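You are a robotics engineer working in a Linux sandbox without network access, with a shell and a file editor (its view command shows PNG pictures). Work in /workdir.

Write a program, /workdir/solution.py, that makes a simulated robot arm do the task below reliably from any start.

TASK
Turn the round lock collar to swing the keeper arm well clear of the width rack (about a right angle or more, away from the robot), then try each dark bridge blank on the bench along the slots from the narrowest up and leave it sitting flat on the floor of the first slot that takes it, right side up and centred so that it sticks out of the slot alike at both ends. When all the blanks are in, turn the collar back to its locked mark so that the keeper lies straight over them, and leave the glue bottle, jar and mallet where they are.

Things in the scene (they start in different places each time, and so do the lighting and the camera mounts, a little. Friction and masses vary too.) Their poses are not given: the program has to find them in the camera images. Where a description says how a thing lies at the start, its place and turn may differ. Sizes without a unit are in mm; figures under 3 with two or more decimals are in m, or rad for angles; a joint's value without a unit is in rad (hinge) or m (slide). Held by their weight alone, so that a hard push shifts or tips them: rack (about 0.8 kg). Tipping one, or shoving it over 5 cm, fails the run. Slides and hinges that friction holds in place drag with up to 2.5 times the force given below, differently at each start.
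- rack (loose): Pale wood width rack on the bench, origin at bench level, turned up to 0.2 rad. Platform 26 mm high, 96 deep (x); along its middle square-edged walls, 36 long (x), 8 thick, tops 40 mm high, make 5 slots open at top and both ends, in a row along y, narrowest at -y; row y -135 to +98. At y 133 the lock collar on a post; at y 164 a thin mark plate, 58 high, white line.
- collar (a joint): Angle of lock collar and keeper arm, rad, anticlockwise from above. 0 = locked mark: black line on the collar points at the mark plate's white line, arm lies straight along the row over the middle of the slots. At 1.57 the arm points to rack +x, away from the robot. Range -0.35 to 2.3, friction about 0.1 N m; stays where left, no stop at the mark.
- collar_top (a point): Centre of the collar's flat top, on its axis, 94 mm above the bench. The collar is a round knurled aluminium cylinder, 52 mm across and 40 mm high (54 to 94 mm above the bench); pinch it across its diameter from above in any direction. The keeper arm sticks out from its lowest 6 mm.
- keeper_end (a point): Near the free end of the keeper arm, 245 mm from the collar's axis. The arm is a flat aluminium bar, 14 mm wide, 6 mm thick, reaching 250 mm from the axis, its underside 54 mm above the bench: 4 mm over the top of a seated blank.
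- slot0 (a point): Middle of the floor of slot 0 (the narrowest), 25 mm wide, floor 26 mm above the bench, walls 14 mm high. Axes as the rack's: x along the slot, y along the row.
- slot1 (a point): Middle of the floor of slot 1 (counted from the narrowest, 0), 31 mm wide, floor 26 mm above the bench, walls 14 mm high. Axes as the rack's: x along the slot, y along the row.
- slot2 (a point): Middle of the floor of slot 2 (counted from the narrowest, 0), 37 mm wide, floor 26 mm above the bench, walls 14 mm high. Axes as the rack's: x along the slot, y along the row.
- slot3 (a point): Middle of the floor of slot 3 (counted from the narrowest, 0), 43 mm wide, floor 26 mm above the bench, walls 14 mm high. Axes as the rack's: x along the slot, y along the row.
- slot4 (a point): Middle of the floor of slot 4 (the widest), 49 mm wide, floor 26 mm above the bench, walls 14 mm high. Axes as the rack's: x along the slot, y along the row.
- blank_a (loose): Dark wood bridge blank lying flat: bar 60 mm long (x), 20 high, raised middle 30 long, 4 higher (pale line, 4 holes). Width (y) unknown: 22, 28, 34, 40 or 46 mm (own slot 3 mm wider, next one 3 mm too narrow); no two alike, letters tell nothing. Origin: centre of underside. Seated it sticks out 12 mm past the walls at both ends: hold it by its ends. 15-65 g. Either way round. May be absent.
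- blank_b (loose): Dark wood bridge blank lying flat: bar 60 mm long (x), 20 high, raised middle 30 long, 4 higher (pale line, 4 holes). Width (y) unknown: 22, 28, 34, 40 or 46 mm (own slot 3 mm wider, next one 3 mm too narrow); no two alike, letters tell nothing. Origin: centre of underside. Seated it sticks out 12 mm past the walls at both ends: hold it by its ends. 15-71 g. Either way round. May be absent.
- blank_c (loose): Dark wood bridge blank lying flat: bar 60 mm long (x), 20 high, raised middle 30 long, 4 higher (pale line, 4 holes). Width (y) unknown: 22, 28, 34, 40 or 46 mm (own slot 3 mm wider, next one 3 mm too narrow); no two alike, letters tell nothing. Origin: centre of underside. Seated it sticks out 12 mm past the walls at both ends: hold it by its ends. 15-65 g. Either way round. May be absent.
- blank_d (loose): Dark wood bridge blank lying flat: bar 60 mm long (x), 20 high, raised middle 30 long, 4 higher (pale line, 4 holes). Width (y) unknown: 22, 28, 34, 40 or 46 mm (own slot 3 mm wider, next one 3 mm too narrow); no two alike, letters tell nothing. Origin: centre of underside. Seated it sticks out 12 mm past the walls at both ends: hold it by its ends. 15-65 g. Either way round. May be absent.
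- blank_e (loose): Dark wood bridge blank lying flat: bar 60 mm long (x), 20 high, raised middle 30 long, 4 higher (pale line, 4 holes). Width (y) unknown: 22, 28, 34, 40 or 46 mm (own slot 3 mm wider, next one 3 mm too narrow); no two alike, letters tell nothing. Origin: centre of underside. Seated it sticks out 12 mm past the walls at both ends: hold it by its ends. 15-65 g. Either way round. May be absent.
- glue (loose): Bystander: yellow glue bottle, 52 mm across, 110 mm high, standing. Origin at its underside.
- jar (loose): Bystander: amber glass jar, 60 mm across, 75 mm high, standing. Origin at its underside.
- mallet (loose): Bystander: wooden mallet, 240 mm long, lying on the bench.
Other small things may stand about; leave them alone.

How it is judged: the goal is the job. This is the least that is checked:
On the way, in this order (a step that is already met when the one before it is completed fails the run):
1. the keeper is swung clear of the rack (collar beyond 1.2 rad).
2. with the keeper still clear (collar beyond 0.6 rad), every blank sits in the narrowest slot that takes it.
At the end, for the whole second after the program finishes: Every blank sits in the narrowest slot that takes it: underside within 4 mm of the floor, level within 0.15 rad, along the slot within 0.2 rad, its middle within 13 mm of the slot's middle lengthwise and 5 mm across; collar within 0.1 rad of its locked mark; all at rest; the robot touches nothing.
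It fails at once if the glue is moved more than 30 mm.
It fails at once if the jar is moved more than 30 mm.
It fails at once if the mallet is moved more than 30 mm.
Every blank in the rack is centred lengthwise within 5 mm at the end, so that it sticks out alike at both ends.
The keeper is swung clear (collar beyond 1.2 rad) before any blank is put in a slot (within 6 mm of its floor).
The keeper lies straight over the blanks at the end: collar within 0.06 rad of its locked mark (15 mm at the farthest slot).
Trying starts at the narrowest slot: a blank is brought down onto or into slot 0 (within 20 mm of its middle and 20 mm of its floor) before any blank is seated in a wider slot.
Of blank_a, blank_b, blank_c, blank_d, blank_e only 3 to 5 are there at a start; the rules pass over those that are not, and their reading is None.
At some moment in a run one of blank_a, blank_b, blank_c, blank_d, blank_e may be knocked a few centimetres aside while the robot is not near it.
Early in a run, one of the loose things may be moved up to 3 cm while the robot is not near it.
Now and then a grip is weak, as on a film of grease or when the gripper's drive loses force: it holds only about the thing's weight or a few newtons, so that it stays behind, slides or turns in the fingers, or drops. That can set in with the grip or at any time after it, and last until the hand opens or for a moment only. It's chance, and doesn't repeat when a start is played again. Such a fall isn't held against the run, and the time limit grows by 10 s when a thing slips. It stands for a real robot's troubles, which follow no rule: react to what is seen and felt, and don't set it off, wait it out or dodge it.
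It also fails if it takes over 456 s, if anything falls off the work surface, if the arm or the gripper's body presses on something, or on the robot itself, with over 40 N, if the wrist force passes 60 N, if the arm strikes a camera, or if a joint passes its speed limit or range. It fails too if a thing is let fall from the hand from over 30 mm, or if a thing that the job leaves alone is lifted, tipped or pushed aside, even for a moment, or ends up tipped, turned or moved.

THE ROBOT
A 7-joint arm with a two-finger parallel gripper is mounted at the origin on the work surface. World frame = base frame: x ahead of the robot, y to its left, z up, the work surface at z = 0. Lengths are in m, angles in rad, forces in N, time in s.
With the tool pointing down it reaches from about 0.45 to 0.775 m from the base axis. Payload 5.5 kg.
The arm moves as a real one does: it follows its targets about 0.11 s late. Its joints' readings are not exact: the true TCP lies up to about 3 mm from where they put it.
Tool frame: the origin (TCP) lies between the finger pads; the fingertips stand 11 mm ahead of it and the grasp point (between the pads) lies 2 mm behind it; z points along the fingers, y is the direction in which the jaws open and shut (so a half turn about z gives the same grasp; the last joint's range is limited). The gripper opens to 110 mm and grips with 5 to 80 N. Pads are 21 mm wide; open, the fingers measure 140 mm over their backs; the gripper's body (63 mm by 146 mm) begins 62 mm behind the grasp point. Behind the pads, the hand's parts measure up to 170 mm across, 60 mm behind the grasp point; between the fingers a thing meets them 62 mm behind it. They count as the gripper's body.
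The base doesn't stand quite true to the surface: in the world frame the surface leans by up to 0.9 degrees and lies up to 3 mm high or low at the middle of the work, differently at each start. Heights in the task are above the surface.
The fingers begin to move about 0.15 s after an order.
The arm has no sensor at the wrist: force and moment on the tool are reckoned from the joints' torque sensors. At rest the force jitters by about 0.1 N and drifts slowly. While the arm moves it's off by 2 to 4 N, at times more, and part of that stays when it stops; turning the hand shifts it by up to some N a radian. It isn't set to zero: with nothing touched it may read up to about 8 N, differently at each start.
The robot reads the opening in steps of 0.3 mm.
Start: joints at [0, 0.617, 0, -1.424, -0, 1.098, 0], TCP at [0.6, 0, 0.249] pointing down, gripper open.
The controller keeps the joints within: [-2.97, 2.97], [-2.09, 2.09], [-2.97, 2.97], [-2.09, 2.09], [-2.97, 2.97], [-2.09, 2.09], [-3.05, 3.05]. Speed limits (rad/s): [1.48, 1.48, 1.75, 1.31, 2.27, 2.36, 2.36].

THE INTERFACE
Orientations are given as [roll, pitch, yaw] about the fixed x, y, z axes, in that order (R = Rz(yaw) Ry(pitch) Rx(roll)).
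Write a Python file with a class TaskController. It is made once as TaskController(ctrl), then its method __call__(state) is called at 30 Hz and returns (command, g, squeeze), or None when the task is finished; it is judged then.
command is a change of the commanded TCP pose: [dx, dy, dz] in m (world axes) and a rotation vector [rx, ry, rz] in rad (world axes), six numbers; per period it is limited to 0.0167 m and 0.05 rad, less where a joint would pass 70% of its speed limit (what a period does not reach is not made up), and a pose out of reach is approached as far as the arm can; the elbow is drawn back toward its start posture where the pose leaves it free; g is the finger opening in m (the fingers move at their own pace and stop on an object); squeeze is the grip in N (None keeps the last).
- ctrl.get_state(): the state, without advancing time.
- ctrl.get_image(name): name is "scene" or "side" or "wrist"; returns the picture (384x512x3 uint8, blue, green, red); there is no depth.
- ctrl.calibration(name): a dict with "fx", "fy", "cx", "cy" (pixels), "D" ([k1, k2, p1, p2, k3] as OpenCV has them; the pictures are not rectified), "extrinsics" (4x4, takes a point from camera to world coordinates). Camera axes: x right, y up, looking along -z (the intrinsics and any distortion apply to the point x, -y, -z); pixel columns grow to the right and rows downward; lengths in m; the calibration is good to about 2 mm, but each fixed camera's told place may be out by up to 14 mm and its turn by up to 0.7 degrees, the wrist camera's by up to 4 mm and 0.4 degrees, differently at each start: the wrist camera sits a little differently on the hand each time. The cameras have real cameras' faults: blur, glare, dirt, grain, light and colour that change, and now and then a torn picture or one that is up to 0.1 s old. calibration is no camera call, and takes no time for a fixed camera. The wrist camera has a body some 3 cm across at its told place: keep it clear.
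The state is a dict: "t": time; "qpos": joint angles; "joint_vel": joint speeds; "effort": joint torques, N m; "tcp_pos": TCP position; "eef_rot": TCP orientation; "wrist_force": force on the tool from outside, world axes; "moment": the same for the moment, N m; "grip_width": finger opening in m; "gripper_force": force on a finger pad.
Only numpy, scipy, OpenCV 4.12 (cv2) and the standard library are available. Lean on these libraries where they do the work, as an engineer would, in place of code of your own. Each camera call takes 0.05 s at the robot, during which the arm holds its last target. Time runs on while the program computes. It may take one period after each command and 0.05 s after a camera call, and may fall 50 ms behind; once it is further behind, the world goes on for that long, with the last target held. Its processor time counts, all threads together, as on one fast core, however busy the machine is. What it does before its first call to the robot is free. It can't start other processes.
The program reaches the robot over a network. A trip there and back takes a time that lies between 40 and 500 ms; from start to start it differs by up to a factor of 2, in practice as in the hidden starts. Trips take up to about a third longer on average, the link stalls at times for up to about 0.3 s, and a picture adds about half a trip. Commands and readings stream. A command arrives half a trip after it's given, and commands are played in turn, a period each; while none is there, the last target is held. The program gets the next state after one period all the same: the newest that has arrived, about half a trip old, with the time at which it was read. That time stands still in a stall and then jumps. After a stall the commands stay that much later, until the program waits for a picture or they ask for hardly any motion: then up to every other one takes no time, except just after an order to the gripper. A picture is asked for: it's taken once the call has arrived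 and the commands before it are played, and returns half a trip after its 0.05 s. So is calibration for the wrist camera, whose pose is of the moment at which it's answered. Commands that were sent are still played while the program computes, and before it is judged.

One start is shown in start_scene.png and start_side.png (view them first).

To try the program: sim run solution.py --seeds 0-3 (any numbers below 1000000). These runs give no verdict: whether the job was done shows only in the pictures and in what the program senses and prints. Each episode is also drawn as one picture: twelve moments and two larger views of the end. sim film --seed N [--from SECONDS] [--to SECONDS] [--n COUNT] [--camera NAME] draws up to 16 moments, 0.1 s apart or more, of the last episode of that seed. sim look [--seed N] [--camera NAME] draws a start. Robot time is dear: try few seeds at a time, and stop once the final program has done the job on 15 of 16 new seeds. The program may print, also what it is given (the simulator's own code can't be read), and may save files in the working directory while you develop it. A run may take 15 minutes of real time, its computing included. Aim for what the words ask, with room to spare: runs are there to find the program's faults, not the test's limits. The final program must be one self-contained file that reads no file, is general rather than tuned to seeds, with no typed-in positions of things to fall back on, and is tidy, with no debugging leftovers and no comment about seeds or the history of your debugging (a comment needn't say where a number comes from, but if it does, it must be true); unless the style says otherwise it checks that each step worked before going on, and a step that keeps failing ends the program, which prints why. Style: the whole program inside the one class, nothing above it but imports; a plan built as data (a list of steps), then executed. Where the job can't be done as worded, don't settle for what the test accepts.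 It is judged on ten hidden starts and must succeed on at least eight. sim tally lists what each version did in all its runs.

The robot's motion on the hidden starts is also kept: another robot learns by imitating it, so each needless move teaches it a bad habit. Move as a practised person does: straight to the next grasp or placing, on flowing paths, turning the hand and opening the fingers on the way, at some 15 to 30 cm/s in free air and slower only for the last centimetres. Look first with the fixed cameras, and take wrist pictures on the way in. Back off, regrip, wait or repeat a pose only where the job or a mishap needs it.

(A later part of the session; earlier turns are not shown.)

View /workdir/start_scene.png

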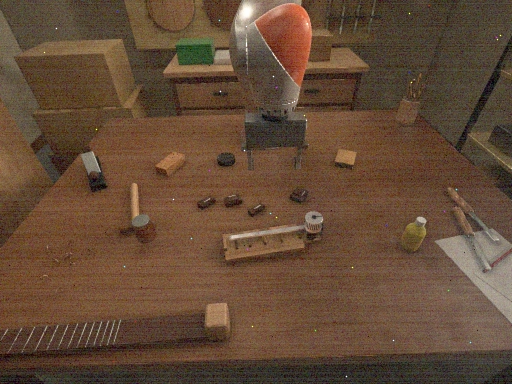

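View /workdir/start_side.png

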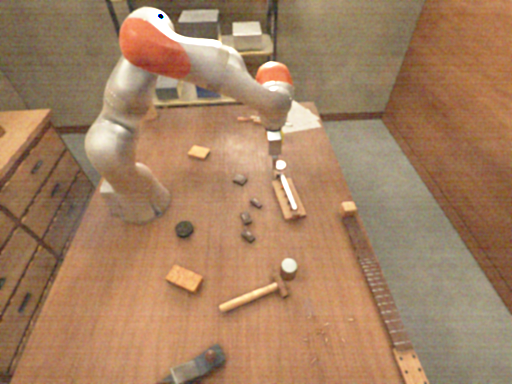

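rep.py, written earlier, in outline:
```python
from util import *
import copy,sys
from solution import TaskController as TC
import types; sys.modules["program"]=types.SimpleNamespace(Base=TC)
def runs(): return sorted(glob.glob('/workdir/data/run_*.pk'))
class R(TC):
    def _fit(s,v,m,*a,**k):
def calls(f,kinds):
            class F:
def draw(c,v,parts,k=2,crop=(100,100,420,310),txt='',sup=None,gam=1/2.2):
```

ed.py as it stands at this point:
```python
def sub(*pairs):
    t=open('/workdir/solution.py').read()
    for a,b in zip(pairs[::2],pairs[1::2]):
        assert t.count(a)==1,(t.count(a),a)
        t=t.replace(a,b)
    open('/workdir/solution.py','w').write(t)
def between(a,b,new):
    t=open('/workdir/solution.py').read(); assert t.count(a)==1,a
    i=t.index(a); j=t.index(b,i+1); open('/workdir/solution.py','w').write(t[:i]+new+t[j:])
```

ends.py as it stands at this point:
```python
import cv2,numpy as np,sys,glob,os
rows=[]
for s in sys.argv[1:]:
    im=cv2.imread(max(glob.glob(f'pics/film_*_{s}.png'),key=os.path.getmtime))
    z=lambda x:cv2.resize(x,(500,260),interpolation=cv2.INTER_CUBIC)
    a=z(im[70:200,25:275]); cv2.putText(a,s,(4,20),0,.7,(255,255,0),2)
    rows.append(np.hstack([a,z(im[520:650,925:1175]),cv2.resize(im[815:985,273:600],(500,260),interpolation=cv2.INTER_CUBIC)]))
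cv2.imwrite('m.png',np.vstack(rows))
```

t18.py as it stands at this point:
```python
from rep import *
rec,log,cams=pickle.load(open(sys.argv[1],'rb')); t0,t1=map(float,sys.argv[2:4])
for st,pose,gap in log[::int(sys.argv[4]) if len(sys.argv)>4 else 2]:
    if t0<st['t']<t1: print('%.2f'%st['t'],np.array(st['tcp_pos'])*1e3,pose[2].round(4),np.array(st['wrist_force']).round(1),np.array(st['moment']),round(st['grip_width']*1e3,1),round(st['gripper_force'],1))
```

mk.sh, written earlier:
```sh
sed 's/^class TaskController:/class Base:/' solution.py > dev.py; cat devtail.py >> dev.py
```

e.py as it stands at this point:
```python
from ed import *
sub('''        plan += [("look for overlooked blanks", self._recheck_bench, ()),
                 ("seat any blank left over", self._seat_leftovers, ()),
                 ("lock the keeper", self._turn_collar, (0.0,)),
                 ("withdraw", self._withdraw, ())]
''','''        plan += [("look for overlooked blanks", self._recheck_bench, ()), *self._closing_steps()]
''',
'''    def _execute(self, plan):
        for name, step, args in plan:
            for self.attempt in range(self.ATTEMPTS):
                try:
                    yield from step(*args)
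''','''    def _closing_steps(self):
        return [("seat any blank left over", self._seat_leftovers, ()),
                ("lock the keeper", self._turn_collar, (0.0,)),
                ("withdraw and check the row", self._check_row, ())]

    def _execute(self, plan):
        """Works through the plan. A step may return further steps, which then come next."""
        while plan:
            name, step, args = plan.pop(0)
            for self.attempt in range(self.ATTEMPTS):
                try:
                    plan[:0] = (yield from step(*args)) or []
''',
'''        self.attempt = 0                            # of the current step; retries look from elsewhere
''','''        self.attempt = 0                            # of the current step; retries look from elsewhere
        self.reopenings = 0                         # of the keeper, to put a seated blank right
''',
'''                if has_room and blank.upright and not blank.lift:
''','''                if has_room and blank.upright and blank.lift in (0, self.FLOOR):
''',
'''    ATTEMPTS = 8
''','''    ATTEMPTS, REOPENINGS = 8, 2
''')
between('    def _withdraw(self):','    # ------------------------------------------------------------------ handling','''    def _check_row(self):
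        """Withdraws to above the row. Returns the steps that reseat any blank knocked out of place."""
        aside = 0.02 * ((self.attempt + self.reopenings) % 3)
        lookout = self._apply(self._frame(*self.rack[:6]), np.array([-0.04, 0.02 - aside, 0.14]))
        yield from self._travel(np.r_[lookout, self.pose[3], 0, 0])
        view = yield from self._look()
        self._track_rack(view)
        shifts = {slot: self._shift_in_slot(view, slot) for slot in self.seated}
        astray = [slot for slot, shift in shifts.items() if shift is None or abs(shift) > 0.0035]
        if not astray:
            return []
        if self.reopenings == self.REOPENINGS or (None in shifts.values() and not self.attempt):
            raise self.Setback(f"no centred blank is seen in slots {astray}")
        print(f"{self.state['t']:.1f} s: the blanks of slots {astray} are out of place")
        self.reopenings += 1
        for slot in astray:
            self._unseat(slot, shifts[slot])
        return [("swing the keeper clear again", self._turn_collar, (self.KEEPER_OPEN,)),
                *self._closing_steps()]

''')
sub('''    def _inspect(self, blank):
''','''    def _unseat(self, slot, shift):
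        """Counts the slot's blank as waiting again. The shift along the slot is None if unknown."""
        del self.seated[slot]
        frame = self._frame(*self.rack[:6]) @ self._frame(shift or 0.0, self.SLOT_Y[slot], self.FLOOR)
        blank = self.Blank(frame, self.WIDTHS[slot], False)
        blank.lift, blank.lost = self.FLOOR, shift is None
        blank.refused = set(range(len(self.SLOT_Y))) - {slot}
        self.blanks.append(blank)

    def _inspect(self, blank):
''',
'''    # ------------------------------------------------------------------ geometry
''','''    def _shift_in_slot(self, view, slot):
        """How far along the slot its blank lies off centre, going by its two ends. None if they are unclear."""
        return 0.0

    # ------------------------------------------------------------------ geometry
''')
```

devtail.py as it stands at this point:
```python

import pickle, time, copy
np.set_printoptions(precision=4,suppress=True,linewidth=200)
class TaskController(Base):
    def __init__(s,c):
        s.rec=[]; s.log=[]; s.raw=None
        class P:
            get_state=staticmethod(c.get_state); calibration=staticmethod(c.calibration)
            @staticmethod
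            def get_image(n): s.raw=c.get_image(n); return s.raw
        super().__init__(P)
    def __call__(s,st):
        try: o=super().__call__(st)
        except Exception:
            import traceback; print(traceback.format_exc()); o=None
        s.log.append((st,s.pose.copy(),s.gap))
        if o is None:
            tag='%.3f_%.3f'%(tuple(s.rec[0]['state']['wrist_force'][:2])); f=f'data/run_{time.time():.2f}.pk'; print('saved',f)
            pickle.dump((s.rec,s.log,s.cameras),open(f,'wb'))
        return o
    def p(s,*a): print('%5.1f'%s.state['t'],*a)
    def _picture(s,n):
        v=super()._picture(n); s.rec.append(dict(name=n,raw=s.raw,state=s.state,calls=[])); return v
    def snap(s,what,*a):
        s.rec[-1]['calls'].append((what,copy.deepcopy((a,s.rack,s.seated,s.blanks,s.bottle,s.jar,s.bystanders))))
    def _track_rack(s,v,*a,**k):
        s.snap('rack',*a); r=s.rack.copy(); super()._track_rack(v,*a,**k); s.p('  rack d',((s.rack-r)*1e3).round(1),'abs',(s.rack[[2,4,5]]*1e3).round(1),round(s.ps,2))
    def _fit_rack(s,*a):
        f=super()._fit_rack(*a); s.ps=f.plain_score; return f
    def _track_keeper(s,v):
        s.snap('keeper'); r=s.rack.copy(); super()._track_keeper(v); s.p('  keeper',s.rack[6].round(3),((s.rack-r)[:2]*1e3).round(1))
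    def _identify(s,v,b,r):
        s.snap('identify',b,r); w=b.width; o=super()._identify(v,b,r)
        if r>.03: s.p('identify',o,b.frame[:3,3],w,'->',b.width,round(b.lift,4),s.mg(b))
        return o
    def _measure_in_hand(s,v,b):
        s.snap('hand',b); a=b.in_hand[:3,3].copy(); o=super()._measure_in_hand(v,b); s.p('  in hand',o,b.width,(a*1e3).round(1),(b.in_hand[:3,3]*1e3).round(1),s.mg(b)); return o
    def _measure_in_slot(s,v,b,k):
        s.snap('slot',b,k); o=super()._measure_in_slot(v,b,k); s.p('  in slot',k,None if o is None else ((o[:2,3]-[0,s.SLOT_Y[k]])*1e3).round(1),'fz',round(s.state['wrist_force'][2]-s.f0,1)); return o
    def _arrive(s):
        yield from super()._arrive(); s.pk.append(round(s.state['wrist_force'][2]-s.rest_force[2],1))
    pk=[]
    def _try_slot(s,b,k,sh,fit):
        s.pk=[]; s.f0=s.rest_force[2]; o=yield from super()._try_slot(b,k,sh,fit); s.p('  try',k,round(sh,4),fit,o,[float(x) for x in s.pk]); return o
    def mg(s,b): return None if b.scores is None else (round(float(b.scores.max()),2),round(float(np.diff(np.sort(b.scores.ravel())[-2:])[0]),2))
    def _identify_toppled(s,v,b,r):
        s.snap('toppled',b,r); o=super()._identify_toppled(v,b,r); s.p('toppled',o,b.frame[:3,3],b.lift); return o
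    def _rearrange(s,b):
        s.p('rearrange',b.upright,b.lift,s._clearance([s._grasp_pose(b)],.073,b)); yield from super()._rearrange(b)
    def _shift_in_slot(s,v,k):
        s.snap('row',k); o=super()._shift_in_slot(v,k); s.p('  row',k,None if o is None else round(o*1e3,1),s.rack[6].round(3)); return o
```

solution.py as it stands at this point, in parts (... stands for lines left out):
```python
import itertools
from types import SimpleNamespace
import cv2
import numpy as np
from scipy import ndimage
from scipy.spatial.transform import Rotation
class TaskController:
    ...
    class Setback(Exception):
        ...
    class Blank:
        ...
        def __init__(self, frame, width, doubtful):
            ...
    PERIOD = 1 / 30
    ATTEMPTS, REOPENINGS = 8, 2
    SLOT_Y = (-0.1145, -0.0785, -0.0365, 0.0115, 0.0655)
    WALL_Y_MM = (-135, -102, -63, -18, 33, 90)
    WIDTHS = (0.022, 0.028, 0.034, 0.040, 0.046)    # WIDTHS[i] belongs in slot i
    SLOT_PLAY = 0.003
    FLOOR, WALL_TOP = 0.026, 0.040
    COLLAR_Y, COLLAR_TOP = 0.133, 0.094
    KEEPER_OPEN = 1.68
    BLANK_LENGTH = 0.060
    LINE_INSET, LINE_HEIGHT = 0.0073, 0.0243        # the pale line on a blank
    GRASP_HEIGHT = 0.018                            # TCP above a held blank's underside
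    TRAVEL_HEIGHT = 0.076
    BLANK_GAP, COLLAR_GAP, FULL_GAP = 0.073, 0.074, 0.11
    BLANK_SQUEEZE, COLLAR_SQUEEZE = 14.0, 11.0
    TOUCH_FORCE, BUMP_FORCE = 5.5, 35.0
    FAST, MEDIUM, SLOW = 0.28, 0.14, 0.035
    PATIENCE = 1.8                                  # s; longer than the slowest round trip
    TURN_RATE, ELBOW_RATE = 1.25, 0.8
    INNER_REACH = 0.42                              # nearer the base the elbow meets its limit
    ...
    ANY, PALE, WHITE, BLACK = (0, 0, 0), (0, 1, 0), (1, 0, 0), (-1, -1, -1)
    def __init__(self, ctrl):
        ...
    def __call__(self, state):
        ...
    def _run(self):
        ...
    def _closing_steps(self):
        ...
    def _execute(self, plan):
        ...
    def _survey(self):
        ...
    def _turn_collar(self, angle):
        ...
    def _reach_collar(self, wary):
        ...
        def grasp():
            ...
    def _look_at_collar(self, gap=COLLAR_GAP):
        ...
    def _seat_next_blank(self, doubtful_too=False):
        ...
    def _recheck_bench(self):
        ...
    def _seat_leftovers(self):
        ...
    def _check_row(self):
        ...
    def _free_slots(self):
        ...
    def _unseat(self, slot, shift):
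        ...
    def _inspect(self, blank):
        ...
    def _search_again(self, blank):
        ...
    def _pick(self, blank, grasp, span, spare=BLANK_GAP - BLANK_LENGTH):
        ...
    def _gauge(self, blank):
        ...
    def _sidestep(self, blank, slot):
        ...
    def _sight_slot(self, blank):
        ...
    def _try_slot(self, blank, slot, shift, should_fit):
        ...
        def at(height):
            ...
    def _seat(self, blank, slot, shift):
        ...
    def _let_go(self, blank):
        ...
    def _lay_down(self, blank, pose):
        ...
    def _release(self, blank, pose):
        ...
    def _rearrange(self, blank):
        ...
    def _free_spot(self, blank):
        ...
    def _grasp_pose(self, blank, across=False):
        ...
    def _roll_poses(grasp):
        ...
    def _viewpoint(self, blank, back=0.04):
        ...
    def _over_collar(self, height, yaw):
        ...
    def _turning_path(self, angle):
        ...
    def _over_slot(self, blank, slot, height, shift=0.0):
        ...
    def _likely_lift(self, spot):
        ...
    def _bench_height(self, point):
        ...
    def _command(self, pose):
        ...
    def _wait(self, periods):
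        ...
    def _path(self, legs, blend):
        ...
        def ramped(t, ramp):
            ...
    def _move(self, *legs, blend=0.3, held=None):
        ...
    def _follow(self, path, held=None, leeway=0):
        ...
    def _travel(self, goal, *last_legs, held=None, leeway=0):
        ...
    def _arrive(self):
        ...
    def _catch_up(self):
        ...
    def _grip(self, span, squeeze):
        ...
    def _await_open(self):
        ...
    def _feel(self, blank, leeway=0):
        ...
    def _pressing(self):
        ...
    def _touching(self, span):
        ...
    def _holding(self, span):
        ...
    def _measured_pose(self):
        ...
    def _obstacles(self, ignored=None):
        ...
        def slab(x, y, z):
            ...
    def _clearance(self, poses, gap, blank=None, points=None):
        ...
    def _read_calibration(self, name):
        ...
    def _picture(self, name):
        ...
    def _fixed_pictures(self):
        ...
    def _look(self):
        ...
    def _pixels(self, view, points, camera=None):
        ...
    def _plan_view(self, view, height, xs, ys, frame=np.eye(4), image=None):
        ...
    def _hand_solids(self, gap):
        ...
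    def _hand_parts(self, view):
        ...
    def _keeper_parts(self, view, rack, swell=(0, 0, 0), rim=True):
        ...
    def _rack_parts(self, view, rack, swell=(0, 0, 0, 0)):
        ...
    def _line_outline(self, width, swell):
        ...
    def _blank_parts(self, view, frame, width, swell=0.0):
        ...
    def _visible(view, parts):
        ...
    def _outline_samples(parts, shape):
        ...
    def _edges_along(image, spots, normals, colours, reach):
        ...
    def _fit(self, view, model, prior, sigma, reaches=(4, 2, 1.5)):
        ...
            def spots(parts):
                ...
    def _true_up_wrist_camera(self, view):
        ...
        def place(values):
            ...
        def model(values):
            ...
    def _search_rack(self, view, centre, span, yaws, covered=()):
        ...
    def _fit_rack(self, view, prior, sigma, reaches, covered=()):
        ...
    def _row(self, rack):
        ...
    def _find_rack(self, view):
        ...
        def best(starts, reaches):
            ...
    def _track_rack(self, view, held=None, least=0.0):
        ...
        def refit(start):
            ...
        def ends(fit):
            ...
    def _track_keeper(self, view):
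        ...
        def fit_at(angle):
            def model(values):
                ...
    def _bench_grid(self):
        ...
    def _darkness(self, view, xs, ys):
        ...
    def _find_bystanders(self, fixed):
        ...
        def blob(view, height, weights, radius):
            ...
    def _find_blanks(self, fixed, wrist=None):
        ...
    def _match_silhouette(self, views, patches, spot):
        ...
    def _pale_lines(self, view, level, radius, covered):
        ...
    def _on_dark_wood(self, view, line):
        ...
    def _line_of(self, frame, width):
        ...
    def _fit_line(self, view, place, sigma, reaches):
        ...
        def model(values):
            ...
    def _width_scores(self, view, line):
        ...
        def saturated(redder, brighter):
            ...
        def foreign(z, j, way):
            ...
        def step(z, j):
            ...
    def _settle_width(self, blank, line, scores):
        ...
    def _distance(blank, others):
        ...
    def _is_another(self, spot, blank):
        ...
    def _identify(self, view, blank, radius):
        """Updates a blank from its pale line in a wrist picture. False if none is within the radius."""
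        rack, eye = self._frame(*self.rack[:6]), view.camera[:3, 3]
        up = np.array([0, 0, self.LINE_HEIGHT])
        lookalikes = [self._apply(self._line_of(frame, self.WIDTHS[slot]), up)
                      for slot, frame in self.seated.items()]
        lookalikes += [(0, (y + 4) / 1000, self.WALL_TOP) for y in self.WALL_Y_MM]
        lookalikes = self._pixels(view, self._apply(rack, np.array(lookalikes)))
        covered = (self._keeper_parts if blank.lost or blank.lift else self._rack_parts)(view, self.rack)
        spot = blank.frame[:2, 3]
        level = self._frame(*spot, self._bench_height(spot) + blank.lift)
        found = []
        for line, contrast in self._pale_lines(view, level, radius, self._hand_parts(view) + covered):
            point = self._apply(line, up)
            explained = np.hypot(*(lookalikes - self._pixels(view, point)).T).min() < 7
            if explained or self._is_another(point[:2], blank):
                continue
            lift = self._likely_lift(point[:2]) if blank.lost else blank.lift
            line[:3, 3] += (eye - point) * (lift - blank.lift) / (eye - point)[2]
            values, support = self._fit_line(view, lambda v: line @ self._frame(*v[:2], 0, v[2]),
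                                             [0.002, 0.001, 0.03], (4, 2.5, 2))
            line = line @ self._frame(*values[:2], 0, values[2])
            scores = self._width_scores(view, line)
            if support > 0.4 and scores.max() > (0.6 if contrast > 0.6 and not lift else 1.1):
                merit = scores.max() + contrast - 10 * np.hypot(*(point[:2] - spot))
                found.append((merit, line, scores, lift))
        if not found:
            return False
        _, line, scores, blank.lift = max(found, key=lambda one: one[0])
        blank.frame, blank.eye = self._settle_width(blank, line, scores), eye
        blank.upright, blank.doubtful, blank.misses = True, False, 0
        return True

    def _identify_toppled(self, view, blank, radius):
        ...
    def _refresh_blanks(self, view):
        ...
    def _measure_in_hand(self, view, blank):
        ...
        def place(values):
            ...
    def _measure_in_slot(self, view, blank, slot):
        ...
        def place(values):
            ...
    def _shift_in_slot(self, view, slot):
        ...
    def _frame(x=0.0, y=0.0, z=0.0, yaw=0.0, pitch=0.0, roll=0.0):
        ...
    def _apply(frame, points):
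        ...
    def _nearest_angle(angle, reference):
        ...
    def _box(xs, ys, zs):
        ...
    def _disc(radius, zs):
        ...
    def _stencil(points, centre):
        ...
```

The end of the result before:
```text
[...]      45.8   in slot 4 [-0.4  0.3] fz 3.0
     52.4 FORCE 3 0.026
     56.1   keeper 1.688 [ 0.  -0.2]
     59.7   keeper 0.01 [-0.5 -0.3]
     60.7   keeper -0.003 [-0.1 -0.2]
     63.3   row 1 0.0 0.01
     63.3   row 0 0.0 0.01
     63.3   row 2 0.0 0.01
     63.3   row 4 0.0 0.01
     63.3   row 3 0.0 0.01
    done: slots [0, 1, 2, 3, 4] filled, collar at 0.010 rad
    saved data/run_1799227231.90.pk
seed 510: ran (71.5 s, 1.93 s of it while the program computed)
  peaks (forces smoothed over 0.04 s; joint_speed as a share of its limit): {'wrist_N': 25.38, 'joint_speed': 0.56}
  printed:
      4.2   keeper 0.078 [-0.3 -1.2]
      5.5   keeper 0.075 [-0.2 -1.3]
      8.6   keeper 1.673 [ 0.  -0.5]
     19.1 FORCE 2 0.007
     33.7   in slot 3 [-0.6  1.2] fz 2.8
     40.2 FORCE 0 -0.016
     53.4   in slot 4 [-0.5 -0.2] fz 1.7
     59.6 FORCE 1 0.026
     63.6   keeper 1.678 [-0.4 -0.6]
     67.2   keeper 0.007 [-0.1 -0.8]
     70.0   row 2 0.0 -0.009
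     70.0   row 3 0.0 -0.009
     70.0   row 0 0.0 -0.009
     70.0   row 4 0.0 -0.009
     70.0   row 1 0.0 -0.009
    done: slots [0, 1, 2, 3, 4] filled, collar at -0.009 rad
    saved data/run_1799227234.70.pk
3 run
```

```bash
cd /workdir && cat > t52.py <<'E'
from rep import *
ims=[]
for f in runs():
  last=None
  for c,v,what,a,t in calls(f,('row',)):
    if t==last: continue
    last=t
    rack=c._frame(*c.rack[:6])
    xs=np.arange(-.07,.07,.0005); ys=np.arange(-.15,.11,.0005)
    p=c._plan_view(v,.046,xs,ys,rack).transpose(1,0,2)
    im=(np.clip(p,0,1)**(1/2.2)*255).astype(np.uint8).copy()
    ch=np.log((p[...,2]+.004)/(p[...,1]+.004)); ch=cv2.cvtColor(np.clip(ch*400,0,255).astype(np.uint8),cv2.COLOR_GRAY2BGR)
    for x in (-.03,.03): cv2.line(im,(int((x+.07)/.0005),0),(int((x+.07)/.0005),520),(0,255,0),1)
    cv2.putText(im,'%.1f'%t,(4,16),0,.55,(255,255,0),1); ims.append(np.vstack([im,ch]))
sheet(ims,6)
E
python3 t52.py
```

View /workdir/m.png

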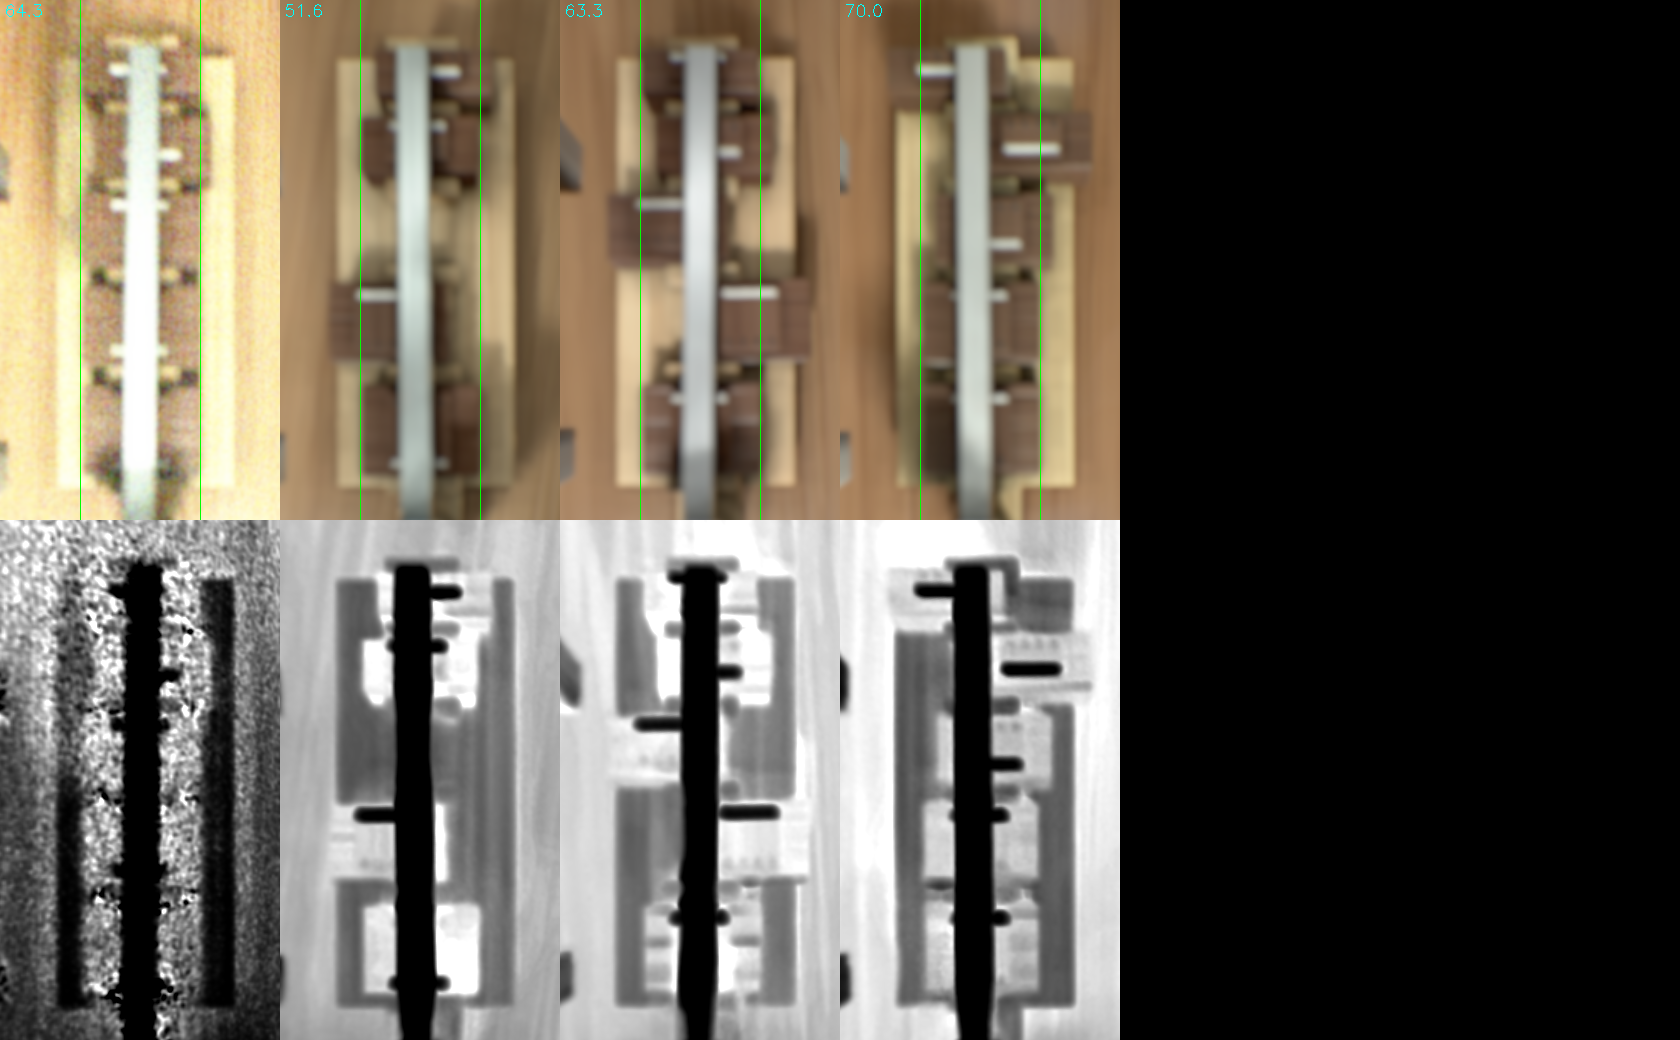

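```bash
cd /workdir && cat > e.py <<'E'
from ed import *
between('    def _shift_in_slot(','    # ------------------------------------------------------------------ geometry','''    def _shift_in_slot(self, view, slot):
        """How far off centre the slot's blank lies, going by its two ends. None if neither shows.

        An end is where the picture turns darker and, unlike at a shadow's edge, redder.
        """
        cell, reach = 0.0005, 8
        xs = cell * np.arange(-130, 131)
        ys = self.SLOT_Y[slot] + np.linspace(-1, 1, 21) * (self.WIDTHS[slot] / 2 - 0.003)
        strip = np.log(self._plan_view(view, self.FLOOR + 0.02, xs, ys, self._frame(*self.rack[:6])) + 0.004)
        _, green, red = np.median(strip, axis=1).T
        likeness = (red - green) / 0.4 - green / 3
        rise = ndimage.gaussian_filter1d(likeness, reach / 3, order=1) * reach
        length = int(self.BLANK_LENGTH / cell) - 3      # blur eats into the dark ends
        ends = np.maximum(rise[:-length], 0) + np.maximum(-rise[length:], 0)
        self.dbg = ends, (xs[:-length] + xs[length:]) / 2
        best = ends.argmax()
        return (xs[best] + xs[best + length]) / 2 if ends[best] > 0.3 else None

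''')
E
python3 e.py; cat > t53.py <<'E'
from rep import *
for f in runs():
  last=None
  for c,v,what,a,t in calls(f,('row',)):
    if t==last: continue
    last=t; print(f,t)
    for k in range(5):
      s=c._shift_in_slot(v,k); e,x=c.dbg; far=abs(x-x[e.argmax()])>.005
      print('  ',k,k in c.seated,None if s is None else round(s*1e3,1),e.max().round(2),e[far].max().round(2),(x[far][e[far].argmax()]*1e3).round(1))
E
python3 t53.py
```

```text
/workdir/data/run_1799227169.55.pk 64.2917
   0 True 0.7 1.71 1.1 -35.2
   1 True 6.3 1.9 1.41 -35.8
   2 True 0.7 1.41 0.62 -35.8
   3 True 0.7 1.73 0.34 27.2
   4 True 0.7 1.47 0.55 35.8
/workdir/data/run_1799227218.64.pk 51.6
   0 True 34.2 2.19 2.01 7.2
   1 True 34.8 2.36 2.23 -0.3
   2 False 33.2 1.16 0.25 -1.2
   3 True 35.8 2.78 1.39 -16.2
   4 True 35.8 2.55 2.19 0.3
/workdir/data/run_1799227231.90.pk 63.3167
   0 True 0.3 1.75 0.98 35.8
   1 True 7.7 2.33 1.02 35.8
   2 True 35.8 1.07 0.98 -15.2
   3 True 35.8 1.34 0.57 -35.8
   4 True 35.8 1.6 1.4 1.2
/workdir/data/run_1799227234.70.pk 69.9917
   0 True 33.2 1.79 1.19 -17.2
   1 True 34.2 2.26 0.75 -18.8
   2 True 34.2 1.62 1.49 6.8
   3 True 35.2 1.71 1.7 0.3
   4 True 35.8 1.77 1.47 0.7
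```

```bash
cd /workdir && cat > e.py <<'E'
from ed import *
between('    def _shift_in_slot(','    # ------------------------------------------------------------------ geometry','''    def _shift_in_slot(self, view, slot):
        """How far off centre the slot's blank lies, going by its two ends. None if neither shows.

        An end is where the picture turns darker and, unlike at a shadow's edge, redder.
        """
        cell = 0.0005
        xs = cell * np.arange(-130, 131)
        ys = self.SLOT_Y[slot] + np.linspace(-1, 1, 21) * (self.WIDTHS[slot] / 2 - 0.003)
        strip = (view, self.FLOOR + 0.02, xs, ys, self._frame(*self.rack[:6]))
        _, green, red = np.median(np.log(self._plan_view(*strip) + 0.004), axis=1).T
        seen = self._plan_view(*strip, self._visible(view, self._keeper_parts(view, self.rack))).min(axis=1)
        rise = ndimage.gaussian_filter1d(20 * (red - green) - 3 * green, 2.7, order=1)
        rise *= ndimage.minimum_filter1d(seen, 15)
        length = round(self.BLANK_LENGTH / cell) - 3    # blur eats into the dark ends
        ends = np.maximum(rise[:-length], 0) + np.maximum(-rise[length:], 0)
        self.dbg = ends, (xs[:-length] + xs[length:]) / 2
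        best = ends.argmax()
        return (xs[best] + xs[best + length]) / 2 if ends[best] > 0.45 else None

''')
E
python3 e.py; python3 t53.py
```

```text
/workdir/data/run_1799227169.55.pk 64.2917
   0 True 0.7 1.75 0.43 6.3
   1 True 6.3 1.95 0.47 -4.8
   2 True 0.7 1.45 0.43 5.8
   3 True 0.7 1.77 0.34 27.2
   4 True 0.7 1.51 0.44 -11.2
/workdir/data/run_1799227218.64.pk 51.6
   0 True 7.2 2.07 0.93 -18.8
   1 True -0.3 2.29 0.29 22.3
   2 False None 0.27 0.2 26.8
   3 True -16.2 1.45 0.42 -11.2
   4 True 0.3 2.26 0.28 7.2
/workdir/data/run_1799227231.90.pk 63.3167
   0 True 0.3 1.83 0.41 -15.2
   1 True 7.7 2.41 0.56 -31.2
   2 True -15.2 1.03 0.5 22.8
   3 True None 0.42 0.29 3.8
   4 True 1.2 1.45 0.74 -13.3
/workdir/data/run_1799227234.70.pk 69.9917
   0 True -17.2 1.22 0.22 0.3
   1 True -18.8 0.79 0.32 2.3
   2 True 6.8 1.54 0.48 1.7
   3 True 0.3 1.77 0.37 -18.3
   4 True 0.7 1.54 0.36 -16.2
```

```bash
cd /workdir && cat > e.py <<'E'
from ed import *
sub('''    def _shift_in_slot(self, view, slot):
        """How far off centre the slot's blank lies, going by its two ends. None if neither shows.
''','''    def _shift_in_slot(self, view, slot):
        """How far off centre the slot's blank lies, going by its two ends. Infinite if neither shows.
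''',
'''        self.dbg = ends, (xs[:-length] + xs[length:]) / 2
''','',
'''if ends[best] > 0.45 else None''','''if ends[best] > 0.45 else np.inf''',
'''        shifts = {slot: self._shift_in_slot(view, slot) for slot in self.seated}
        astray = [slot for slot, shift in shifts.items() if shift is None or abs(shift) > 0.0035]
''','''        astray = [slot for slot in self.seated if abs(self._shift_in_slot(view, slot)) > 0.0035]
''',
'''        if self.reopenings == self.REOPENINGS or (None in shifts.values() and not self.attempt):
            raise self.Setback(f"no centred blank is seen in slots {astray}")
        print(f"{self.state['t']:.1f} s: the blanks of slots {astray} are out of place")
''','''        if not self.attempt or self.reopenings == self.REOPENINGS:      # a second look rules out glare
            raise self.Setback(f"no centred blank is seen in slots {astray}")
''',
'''            self._unseat(slot, shifts[slot])
''','''            self._unseat(slot)
''',
'''            lift = self._likely_lift(point[:2]) if blank.lost else blank.lift
''','''            lift = self._likely_lift(point[:2])
            lift = blank.lift if lift and not blank.lost else lift
''')
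between('    def _unseat(','    def _inspect(','''    def _unseat(self, slot):
        """Counts the slot's blank as waiting again. It has been gauged, so no other slot is tried."""
        blank = self.Blank(self._frame(*self.rack[:6]) @ self.seated.pop(slot), self.WIDTHS[slot], False)
        blank.lift, blank.scores = self.FLOOR, np.zeros((len(self.WIDTHS), 2))
        blank.refused = set(range(len(self.SLOT_Y))) - {slot}
        self.blanks.append(blank)

''')
E
python3 e.py; sed -n '/^Dev=/,$p' off.py > offtail.py; sed -i 's/None if o is None else round(o\*1e3,1),s.rack\[6\]/round(o*1e3,1),s.rack[6]/' devtail.py; sh mk.sh; cat dev.py offtail.py > off.py; mv data/run_*.pk r4/;  sim run dev.py --seeds 506 | grep -v "drawn" | tail -42; sim run off.py --seeds 509 | grep -v "drawn" | tail -80; python3 ends.py 506 509
```

View /workdir/m.png

```text
     95.5   in hand True 0.028 [  0.   -0.1 -18.1] [ -0.3   0.2 -18.7] (3.23, 0.11)
     95.5   rack d [-0.2  0.1 -0.2  4.3 -0.1 -0.2  0. ] abs [ 0.7  2.2 -4.9] 0.72
     96.6   try 1 0.0 True True [2.2]
     97.9   in slot 1 [-0.3 -0. ] fz 2.7
    100.0   rack d [-0.8  0.2  0.  -9.9 -0.   0.  -4.7] abs [ 0.7  2.2 -4.9] 0.52
    100.0   keeper 1.645 [-0.3 -0.2]
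    104.0   keeper 0.01 [0.4 1.5]
    104.0   rack d [  2.1  -0.8   0.  -11.3  -0.1   0.1 -15. ] abs [ 0.7  2.1 -4.8] 0.65
    107.0   rack d [  0.3  -1.8   0.   -7.2   0.2  -0.1 -11.9] abs [ 0.7  2.3 -4.9] 0.42
    107.0   row 2 -0.3 -0.017
    107.0   row 4 -14.3 -0.017
    107.0   row 3 3.2 -0.017
    107.0   row 0 -0.7 -0.017
    107.0   row 1 0.7 -0.017
    107.0 s, withdraw and check the row: no centred blank is seen in slots [4]
    108.8   rack d [  0.1  -0.4   0.1  -1.9   0.   -0.1 -14.3] abs [ 0.8  2.3 -5. ] 0.47
    108.8   row 2 -0.3 -0.031
    108.8   row 4 -13.8 -0.031
    108.8   row 3 1.7 -0.031
    108.8   row 0 0.3 -0.031
    108.8   row 1 -0.3 -0.031
    111.2   rack d [-0.9  2.6  0.  -8.6  0.  -0.  15.1] abs [ 0.8  2.4 -5. ] 0.68
    111.2   keeper 0.333 [ 0.5 -1.4]
    115.1   keeper 1.678 [-1.3  0.5]
    117.3 identify True [0.6289 0.0713 0.0265] 0.046 -> 0.046 0.026 (2.02, 0.18)
    119.9   in hand True 0.046 [  0.   -0.  -18.1] [ -0.2   0.1 -18.5] (3.07, 0.21)
    119.9   rack d [  1.7  -0.6  -0.   10.3  -0.5  -0.2 -11.6] abs [ 0.8  1.8 -5.3] 0.67
    120.9   try 4 0.0 True True [1.2]
    122.3   in slot 4 [-0.2  0.7] fz 1.2
    123.9   rack d [-0.8  0.5  0.  -6.   0.  -0.   4.8] abs [ 0.8  1.8 -5.3] 0.76
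    123.9   keeper 1.674 [-0.2 -0.3]
    127.8   keeper 0.003 [0.1 0.1]
    127.8   rack d [ 0.6  0.4 -0.   3.2  0.   0.  -3.7] abs [ 0.8  1.9 -5.3] 0.76
    130.8   rack d [-0.1 -2.4  0.   3.4  0.1 -0.1  8. ] abs [ 0.8  1.9 -5.3] 0.56
    130.8   row 2 0.3 0.007
    130.8   row 3 0.7 0.007
    130.8   row 0 -0.7 0.007
    130.8   row 1 0.7 0.007
    130.8   row 4 0.7 0.007
    done: slots [0, 1, 2, 3, 4] filled, collar at 0.007 rad
    saved data/run_1799227405.53.pk
1 run
     31.4 identify True [0.504  0.1322 0.0028] 0.046 -> 0.034 0.0 (1.96, 0.2)
     34.4   in hand True 0.034 [ -0.   -0.  -18.1] [ -0.3   0.1 -17.9] (3.71, 0.41)
     34.4   rack d [-0.7 -0.2  0.1 -1.7  0.1 -0.2  0. ] abs [1.  7.5 4.1] 0.85
     35.3   try 2 0.0 True True [0.5]
     35.3 FORCE 2 -0.016
     38.8 identify True [0.4992 0.1357 0.0027] 0.034 -> 0.046 0.0 (2.35, 0.83)
     42.1   in hand True 0.046 [ -0.   -0.  -18.1] [  0.   -0.  -17.7] (3.41, 1.08)
     42.1   rack d [-1.1 -0.1  0.  -8.2  1.8  0.4 20.9] abs [1.  9.3 4.5] 0.76
     43.0   try 3 0.0 False False [24.0]
     44.6   try 4 0.0 True True [1.4]
     45.8   in slot 4 [-0.5  0.4] fz 2.9
     48.2 identify True [ 0.4836 -0.1358  0.0022] 0.04 -> 0.04 0.0 (2.67, 0.38)
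     51.5   in hand True 0.04 [  0.  -0. -18.] [ -0.3   0.1 -19. ] (3.71, 0.71)
     51.5   rack d [ 0.  -0.1  0.3  0.8  1.2  0.6  2.6] abs [ 1.3 10.6  5.1] 0.76
     52.4   try 3 0.0 True True [1.5]
     52.4 FORCE 3 0.026
     56.0   rack d [ -2.4   0.    0.   -2.2   0.    0.1 -12.1] abs [ 1.3 10.6  5.1] 0.75
     56.0   keeper 1.689 [-0.  -0.2]
     59.6   keeper 0.009 [-0.5 -0.5]
     59.6   rack d [  5.3   0.5  -0.   39.7   0.    0.  -39.7] abs [ 1.3 10.6  5.2] 0.68
     60.5   keeper -0.003 [-0.1 -0. ]
     60.5   rack d [  1.4   0.2  -0.   11.2   0.1  -0.  -10.6] abs [ 1.2 10.7  5.1] 0.65
     63.2   rack d [ -2.5   1.2   0.  -32.7  -0.1   0.1  21.6] abs [ 1.3 10.6  5.3] 0.75
     63.2   row 1 7.7 0.008
     63.2   row 0 0.3 0.008
     63.2   row 2 -15.8 0.008
     63.2   row 4 1.2 0.008
     63.2   row 3 inf 0.008
    63.2 s, withdraw and check the row: no centred blank is seen in slots [1, 2, 3]
     64.2   rack d [ 0.2 -0.1  0.   0.1 -0.1  0.1 -0. ] abs [ 1.3 10.4  5.4] 0.76
     64.2   row 1 7.7 0.008
     64.2   row 0 0.3 0.008
     64.2   row 2 -15.8 0.008
     64.2   row 4 1.2 0.008
     64.2   row 3 inf 0.008
     65.7   rack d [-0.9 -0.8 -0.1  3.8 -0.1  0.2 -0.2] abs [ 1.2 10.4  5.6] 0.7
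     65.7   keeper 0.009 [-0.1 -0.7]
     69.3   keeper 1.678 [ 0.1 -0.4]
     71.8 identify True [ 0.6852 -0.0646  0.0267] 0.028 -> 0.028 0.026 (1.79, 0.48)
     71.8 identify True [ 0.6591 -0.024   0.027 ] 0.034 -> 0.034 0.026 (2.21, 0.79)
     71.8 identify True [0.6987 0.0253 0.0272] 0.04 -> 0.04 0.026 (1.83, 0.3)
     74.1   in hand True 0.028 [ -0.  -0. -18.] [ -0.1   0.1 -18.3] (2.81, 0.72)
     74.1   rack d [  0.3   0.9   0.6 -10.7   0.3   0.4   0. ] abs [ 1.8 10.6  6. ] 0.67
     75.0   try 1 0.0 True True [0.2]
     76.0   in slot 1 [-0.6  0.6] fz 1.6
     77.2 identify True [ 0.6588 -0.0238  0.0277] 0.034 -> 0.034 0.026 (2.04, 0.42)
     77.2 identify True [0.6979 0.0252 0.0276] 0.04 -> 0.04 0.026 (1.96, 0.5)
     77.2 rearrange True 0.026 [0.0015]
     82.2 identify True [ 0.5581 -0.0241  0.0028] 0.034 -> 0.034 0.0 (2.8, 0.44)
     85.0   in hand True 0.034 [  0.   -0.  -18.1] [ -0.3   0.2 -19.4] (3.68, 0.49)
     85.0   rack d [-0.2 -0.   0.3  4.   0.2  0.1  0. ] abs [ 2.  10.8  6.1] 0.78
     86.0   try 2 0.0 True True [-0.9]
     87.1   in slot 2 [-0.8  1. ] fz 0.2
     88.2 identify True [0.6976 0.0257 0.0278] 0.04 -> 0.04 0.026 (2.06, 0.29)
     88.2 rearrange True 0.026 [0.]
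    96.0 s, seat any blank left over: the grip stays weak
     97.2 identify True [0.7044 0.0256 0.0278] 0.04 -> 0.04 0.026 (2.17, 0.38)
     97.2 rearrange True 0.026 [0.]
    99.5 s, seat any blank left over: the fingers did not close on what was expected
    101.2 identify True [0.711  0.0252 0.0278] 0.04 -> 0.04 0.026 (2.3, 0.43)
    101.2 rearrange True 0.026 [0.]
    109.2 s, seat any blank left over: the grip stays weak
    110.4 identify True [0.7177 0.0252 0.0277] 0.04 -> 0.04 0.026 (2.4, 0.35)
    110.4 rearrange True 0.026 [0.]
    112.8 s, seat any blank left over: the fingers did not close on what was expected
    114.5 identify False [0.7177 0.0252 0.0277] 0.04 -> 0.04 0.026 (2.4, 0.35)
    115.5 identify False [0.7177 0.0252 0.0277] 0.04 -> 0.04 0.026 (2.4, 0.35)
    117.6 s, seat any blank left over: the blank is not where it was seen
    118.9 identify False [0.7177 0.0252 0.0277] 0.04 -> 0.04 0.026 (2.4, 0.35)
    120.0 identify False [0.7177 0.0252 0.0277] 0.04 -> 0.04 0.026 (2.4, 0.35)
    122.0 s, seat any blank left over: the blank is not where it was seen
    123.3 identify False [0.7177 0.0252 0.0277] 0.04 -> 0.04 0.026 (2.4, 0.35)
    124.3 identify False [0.7177 0.0252 0.0277] 0.04 -> 0.04 0.026 (2.4, 0.35)
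    126.5 s, seat any blank left over: the blank is not where it was seen
    127.8 identify False [0.7177 0.0252 0.0277] 0.04 -> 0.04 0.026 (2.4, 0.35)
    128.8 identify False [0.7177 0.0252 0.0277] 0.04 -> 0.04 0.026 (2.4, 0.35)
    131.1 s, seat any blank left over: the blank is not where it was seen
    giving up: 'seat any blank left over' failed 8 times
    saved data/run_1799227515.29.pk
1 run
```

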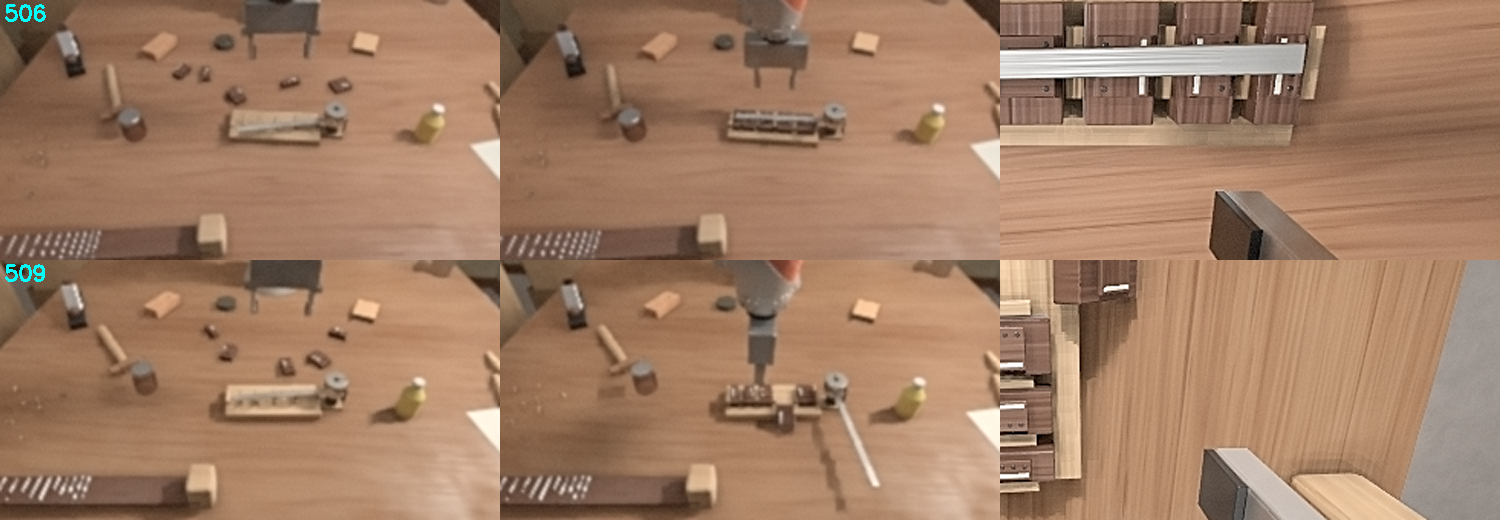

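```bash
cd /workdir && sim film --seed 506 --from 62 --to 113 --n 16 --camera wrist; python3 - <<E
from rep import *
f='data/run_1799227405.53.pk'
rec,log,cams=pickle.load(open(f,'rb'))
for r in rec:
    if r['state']['t']>55 and r['calls']:
        w,d=r['calls'][0]; print('%.1f'%r['state']['t'],[w for w,_ in r['calls']],d[1]*1e3,sorted(d[2]))
E
python3 t18.py data/run_1799227405.53.pk 97.8 105 5
```

```text
picture: /workdir/pics/part_24_506.png
58.4 ['slot'] [ 620.71    9.85    0.7   -66.96    2.43   -4.63 1654.9 ] [0, 1, 2]
60.6 ['identify'] [ 620.71    9.85    0.7   -66.96    2.43   -4.63 1654.9 ] [0, 1, 2, 4]
63.9 ['hand', 'rack'] [ 620.71    9.85    0.7   -66.96    2.43   -4.63 1654.9 ] [0, 1, 2, 4]
66.3 ['slot'] [ 620.53   10.14    0.87  -66.87    2.21   -4.09 1650.9 ] [0, 1, 2, 4]
68.1 ['rack', 'keeper'] [ 620.53   10.14    0.87  -66.87    2.21   -4.09 1650.9 ] [0, 1, 2, 3, 4]
71.9 ['keeper', 'rack'] [619.61  10.8    0.87 -71.65   2.19  -4.18   0.  ] [0, 1, 2, 3, 4]
73.0 ['keeper', 'rack'] [620.65  12.28   0.87 -75.73   2.14  -4.1    0.  ] [0, 1, 2, 3, 4]
75.5 ['rack', 'row', 'row', 'row', 'row', 'row'] [620.6   12.28   0.87 -72.26   2.09  -4.01 -10.53] [0, 1, 2, 3, 4]
77.4 ['rack', 'row', 'row', 'row', 'row', 'row'] [620.79   9.55   0.88 -67.47   2.14  -4.03 -35.1 ] [0, 1, 2, 3, 4]
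79.8 ['rack', 'keeper'] [620.82   9.26   0.86 -70.65   2.23  -4.13 -49.07] [2, 3, 4]
84.0 ['keeper'] [ 619.19   11.68    0.83  -77.16    2.3    -4.11 1680.  ] [2, 3, 4]
86.9 ['identify', 'identify'] [ 618.42   10.96    0.83  -77.16    2.3    -4.11 1672.93] [2, 3, 4]
89.6 ['hand', 'rack'] [ 618.42   10.96    0.83  -77.16    2.3    -4.11 1672.93] [2, 3, 4]
91.9 ['slot'] [ 620.9     7.35    0.87  -65.27    2.32   -4.71 1672.93] [2, 3, 4]
93.0 ['identify'] [ 620.9     7.35    0.87  -65.27    2.32   -4.71 1672.93] [0, 2, 3, 4]
95.5 ['hand', 'rack'] [ 620.9     7.35    0.87  -65.27    2.32   -4.71 1672.93] [0, 2, 3, 4]
97.9 ['slot'] [ 620.7     7.45    0.69  -61.      2.23   -4.94 1672.93] [0, 2, 3, 4]
100.0 ['rack', 'keeper'] [ 620.7     7.45    0.69  -61.      2.23   -4.94 1672.93] [0, 1, 2, 3, 4]
104.0 ['keeper', 'rack'] [619.63   7.49   0.69 -70.9    2.22  -4.92   0.  ] [0, 1, 2, 3, 4]
107.0 ['rack', 'row', 'row', 'row', 'row', 'row'] [622.2    8.14   0.72 -82.2    2.13  -4.85  -4.93] [0, 1, 2, 3, 4]
108.8 ['rack', 'row', 'row', 'row', 'row', 'row'] [622.53   6.29   0.73 -89.4    2.29  -4.91 -16.83] [0, 1, 2, 3, 4]
111.2 ['rack', 'keeper'] [622.62   5.87   0.79 -91.27   2.34  -5.02 -31.15] [0, 1, 2, 3]
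115.1 ['keeper'] [ 622.23    7.09    0.8   -99.92    2.37   -5.05 1680.  ] [0, 1, 2, 3]
117.3 ['identify'] [ 620.96    7.61    0.8   -99.92    2.37   -5.05 1678.23] [0, 1, 2, 3]
119.9 ['hand', 'rack'] [ 620.96    7.61    0.8   -99.92    2.37   -5.05 1678.23] [0, 1, 2, 3]
122.3 ['slot'] [ 622.64    7.04    0.77  -89.62    1.84   -5.29 1666.6 ] [0, 1, 2, 3]
123.9 ['rack', 'keeper'] [ 622.64    7.04    0.77  -89.62    1.84   -5.29 1666.6 ] [0, 1, 2, 3, 4]
127.8 ['keeper', 'rack'] [621.71   7.21   0.77 -95.6    1.85  -5.29   0.  ] [0, 1, 2, 3, 4]
130.8 ['rack', 'row', 'row', 'row', 'row', 'row'] [622.41   7.69   0.77 -92.41   1.86  -5.29  -0.81] [0, 1, 2, 3, 4]
97.98 [616.   -70.48  45.79] 0.0542 [ 0.5  0.5 -0.7] [ 0.03 -0.23 -0.1 ] 73.1 0.0
98.15 [616.01 -70.48  45.8 ] 0.0785 [ 0.6  0.4 -0.9] [ 0.03 -0.24 -0.1 ] 73.1 0.0
98.32 [616.   -70.49  45.81] 0.0895 [ 0.5  0.3 -0.8] [ 0.03 -0.23 -0.1 ] 73.1 0.0
98.47 [615.76 -70.4   50.95] 0.102 [ 0.6  0.4 -4.7] [ 0.01 -0.55 -0.16] 73.7 0.0
98.64 [616.67 -62.7   73.92] 0.1145 [ 2.2 -2.9 -1.3] [-0.26 -0.89  0.05] 73.9 0.0
98.74 [617.73 -46.27  82.15] 0.1269 [ 2.  -2.2 -1.4] [-0.2  -0.58  0.08] 73.9 0.0
98.96 [621.2    8.69  98.15] 0.1343 [ 1.1 -2.2 -1.6] [-0.23 -0.44  0.46] 73.9 0.0
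99.13 [624.1   54.86 111.03] 0.135 [ 1.3  2.4 -1.1] [ 0.12 -0.57  0.12] 73.9 0.0
99.33 [626.9  100.36 123.74] 0.135 [ 0.7 -0.3 -1.3] [-0.05 -0.47  0.22] 73.9 0.0
100.24 [629.15 140.85 135.04] 0.1269 [ 0.  -1.2 -2.8] [-0.12 -0.64  0.27] 73.9 0.0
100.43 [629.15 140.85 135.04] 0.104 [-0.1 -1.  -2.7] [-0.11 -0.64  0.27] 73.9 0.0
100.58 [629.18 140.86 134.86] 0.0862 [-0.1 -1.2 -2.7] [-0.11 -0.63  0.26] 73.9 0.0
100.75 [629.34 140.84 128.51] 0.085 [-0.5 -0.7 -1.3] [-0.06 -0.27  0.13] 73.9 0.0
100.94 [629.33 140.71 106.42] 0.085 [ 0.4 -0.  -0.5] [ 0.01 -0.15 -0.  ] 73.9 0.0
101.05 [629.19 140.6   93.04] 0.085 [ 0.3  0.1 -1.8] [ 0.03 -0.06 -0.04] 73.9 0.0
101.24 [629.17 140.54  85.35] 0.085 [-0.9  0.2 -0.7] [ 0.03  0.02 -0.07] 73.9 0.0
101.38 [629.26 140.55  85.08] 0.085 [-0.6  0.4  0.5] [ 0.04  0.02 -0.18] 51.6 11.0
101.62 [629.26 140.55  85.08] 0.085 [-1.1  0.3  0.8] [ 0.03  0.1  -0.17] 51.6 11.0
101.77 [629.26 140.56  85.08] 0.085 [-1.1  0.4  0.5] [ 0.03  0.11 -0.17] 51.6 11.0
101.92 [629.26 140.56  85.08] 0.085 [-1.   0.2  0.7] [ 0.04  0.11 -0.15] 51.6 11.0
102.08 [629.23 140.55  85.08] 0.085 [-1.8  0.2  1.2] [0.02 0.18 0.24] 51.6 11.0
102.28 [629.21 140.58  85.05] 0.085 [-2.   1.3  0.9] [0.13 0.06 0.13] 51.6 11.0
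102.42 [629.26 140.65  85.02] 0.085 [ 0.2  1.7 -1.8] [ 0.11 -0.49  0.16] 51.6 11.0
102.61 [629.22 140.71  84.97] 0.085 [-0.2  2.7 -2.6] [ 0.16 -0.34  0.23] 51.6 11.0
102.75 [629.21 140.74  84.93] 0.085 [-2.   2.6 -4.9] [ 0.04 -0.32  0.65] 51.6 11.0
102.93 [629.18 140.76  84.88] 0.085 [ 0.2  3.2 -6.9] [-0.1  -0.51  0.38] 51.9 11.0
103.12 [629.16 140.68  84.86] 0.085 [ 1.4  2.2 -5.5] [-0.   -0.38  0.16] 51.9 11.0
103.22 [629.17 140.7   84.87] 0.085 [ 0.3  4.4 -5.1] [ 0.33 -0.18  0.37] 51.9 11.0
104.11 [629.22 140.71  84.92] 0.085 [-1.6  2.3 -5.4] [-0.18  0.06  0.92] 51.9 11.0
104.23 [629.23 140.7   84.93] 0.085 [-1.7  2.5 -5.4] [-0.18  0.06  0.92] 51.9 11.0
104.44 [629.19 140.79  84.91] 0.085 [-1.6  2.8 -5.5] [-0.11  0.05  0.91] 51.9 11.0
104.55 [629.21 140.7   84.96] 0.085 [-2.8  0.2 -1.2] [-0.27  0.29  0.59] 56.6 0.0
104.80 [629.25 140.55  85.04] 0.0848 [-2.8  0.6 -1.1] [-0.28  0.31  0.64] 73.9 0.0
104.92 [629.26 140.56  85.05] 0.0831 [-2.6  0.3 -1.5] [-0.28  0.31  0.64] 73.9 0.0
```

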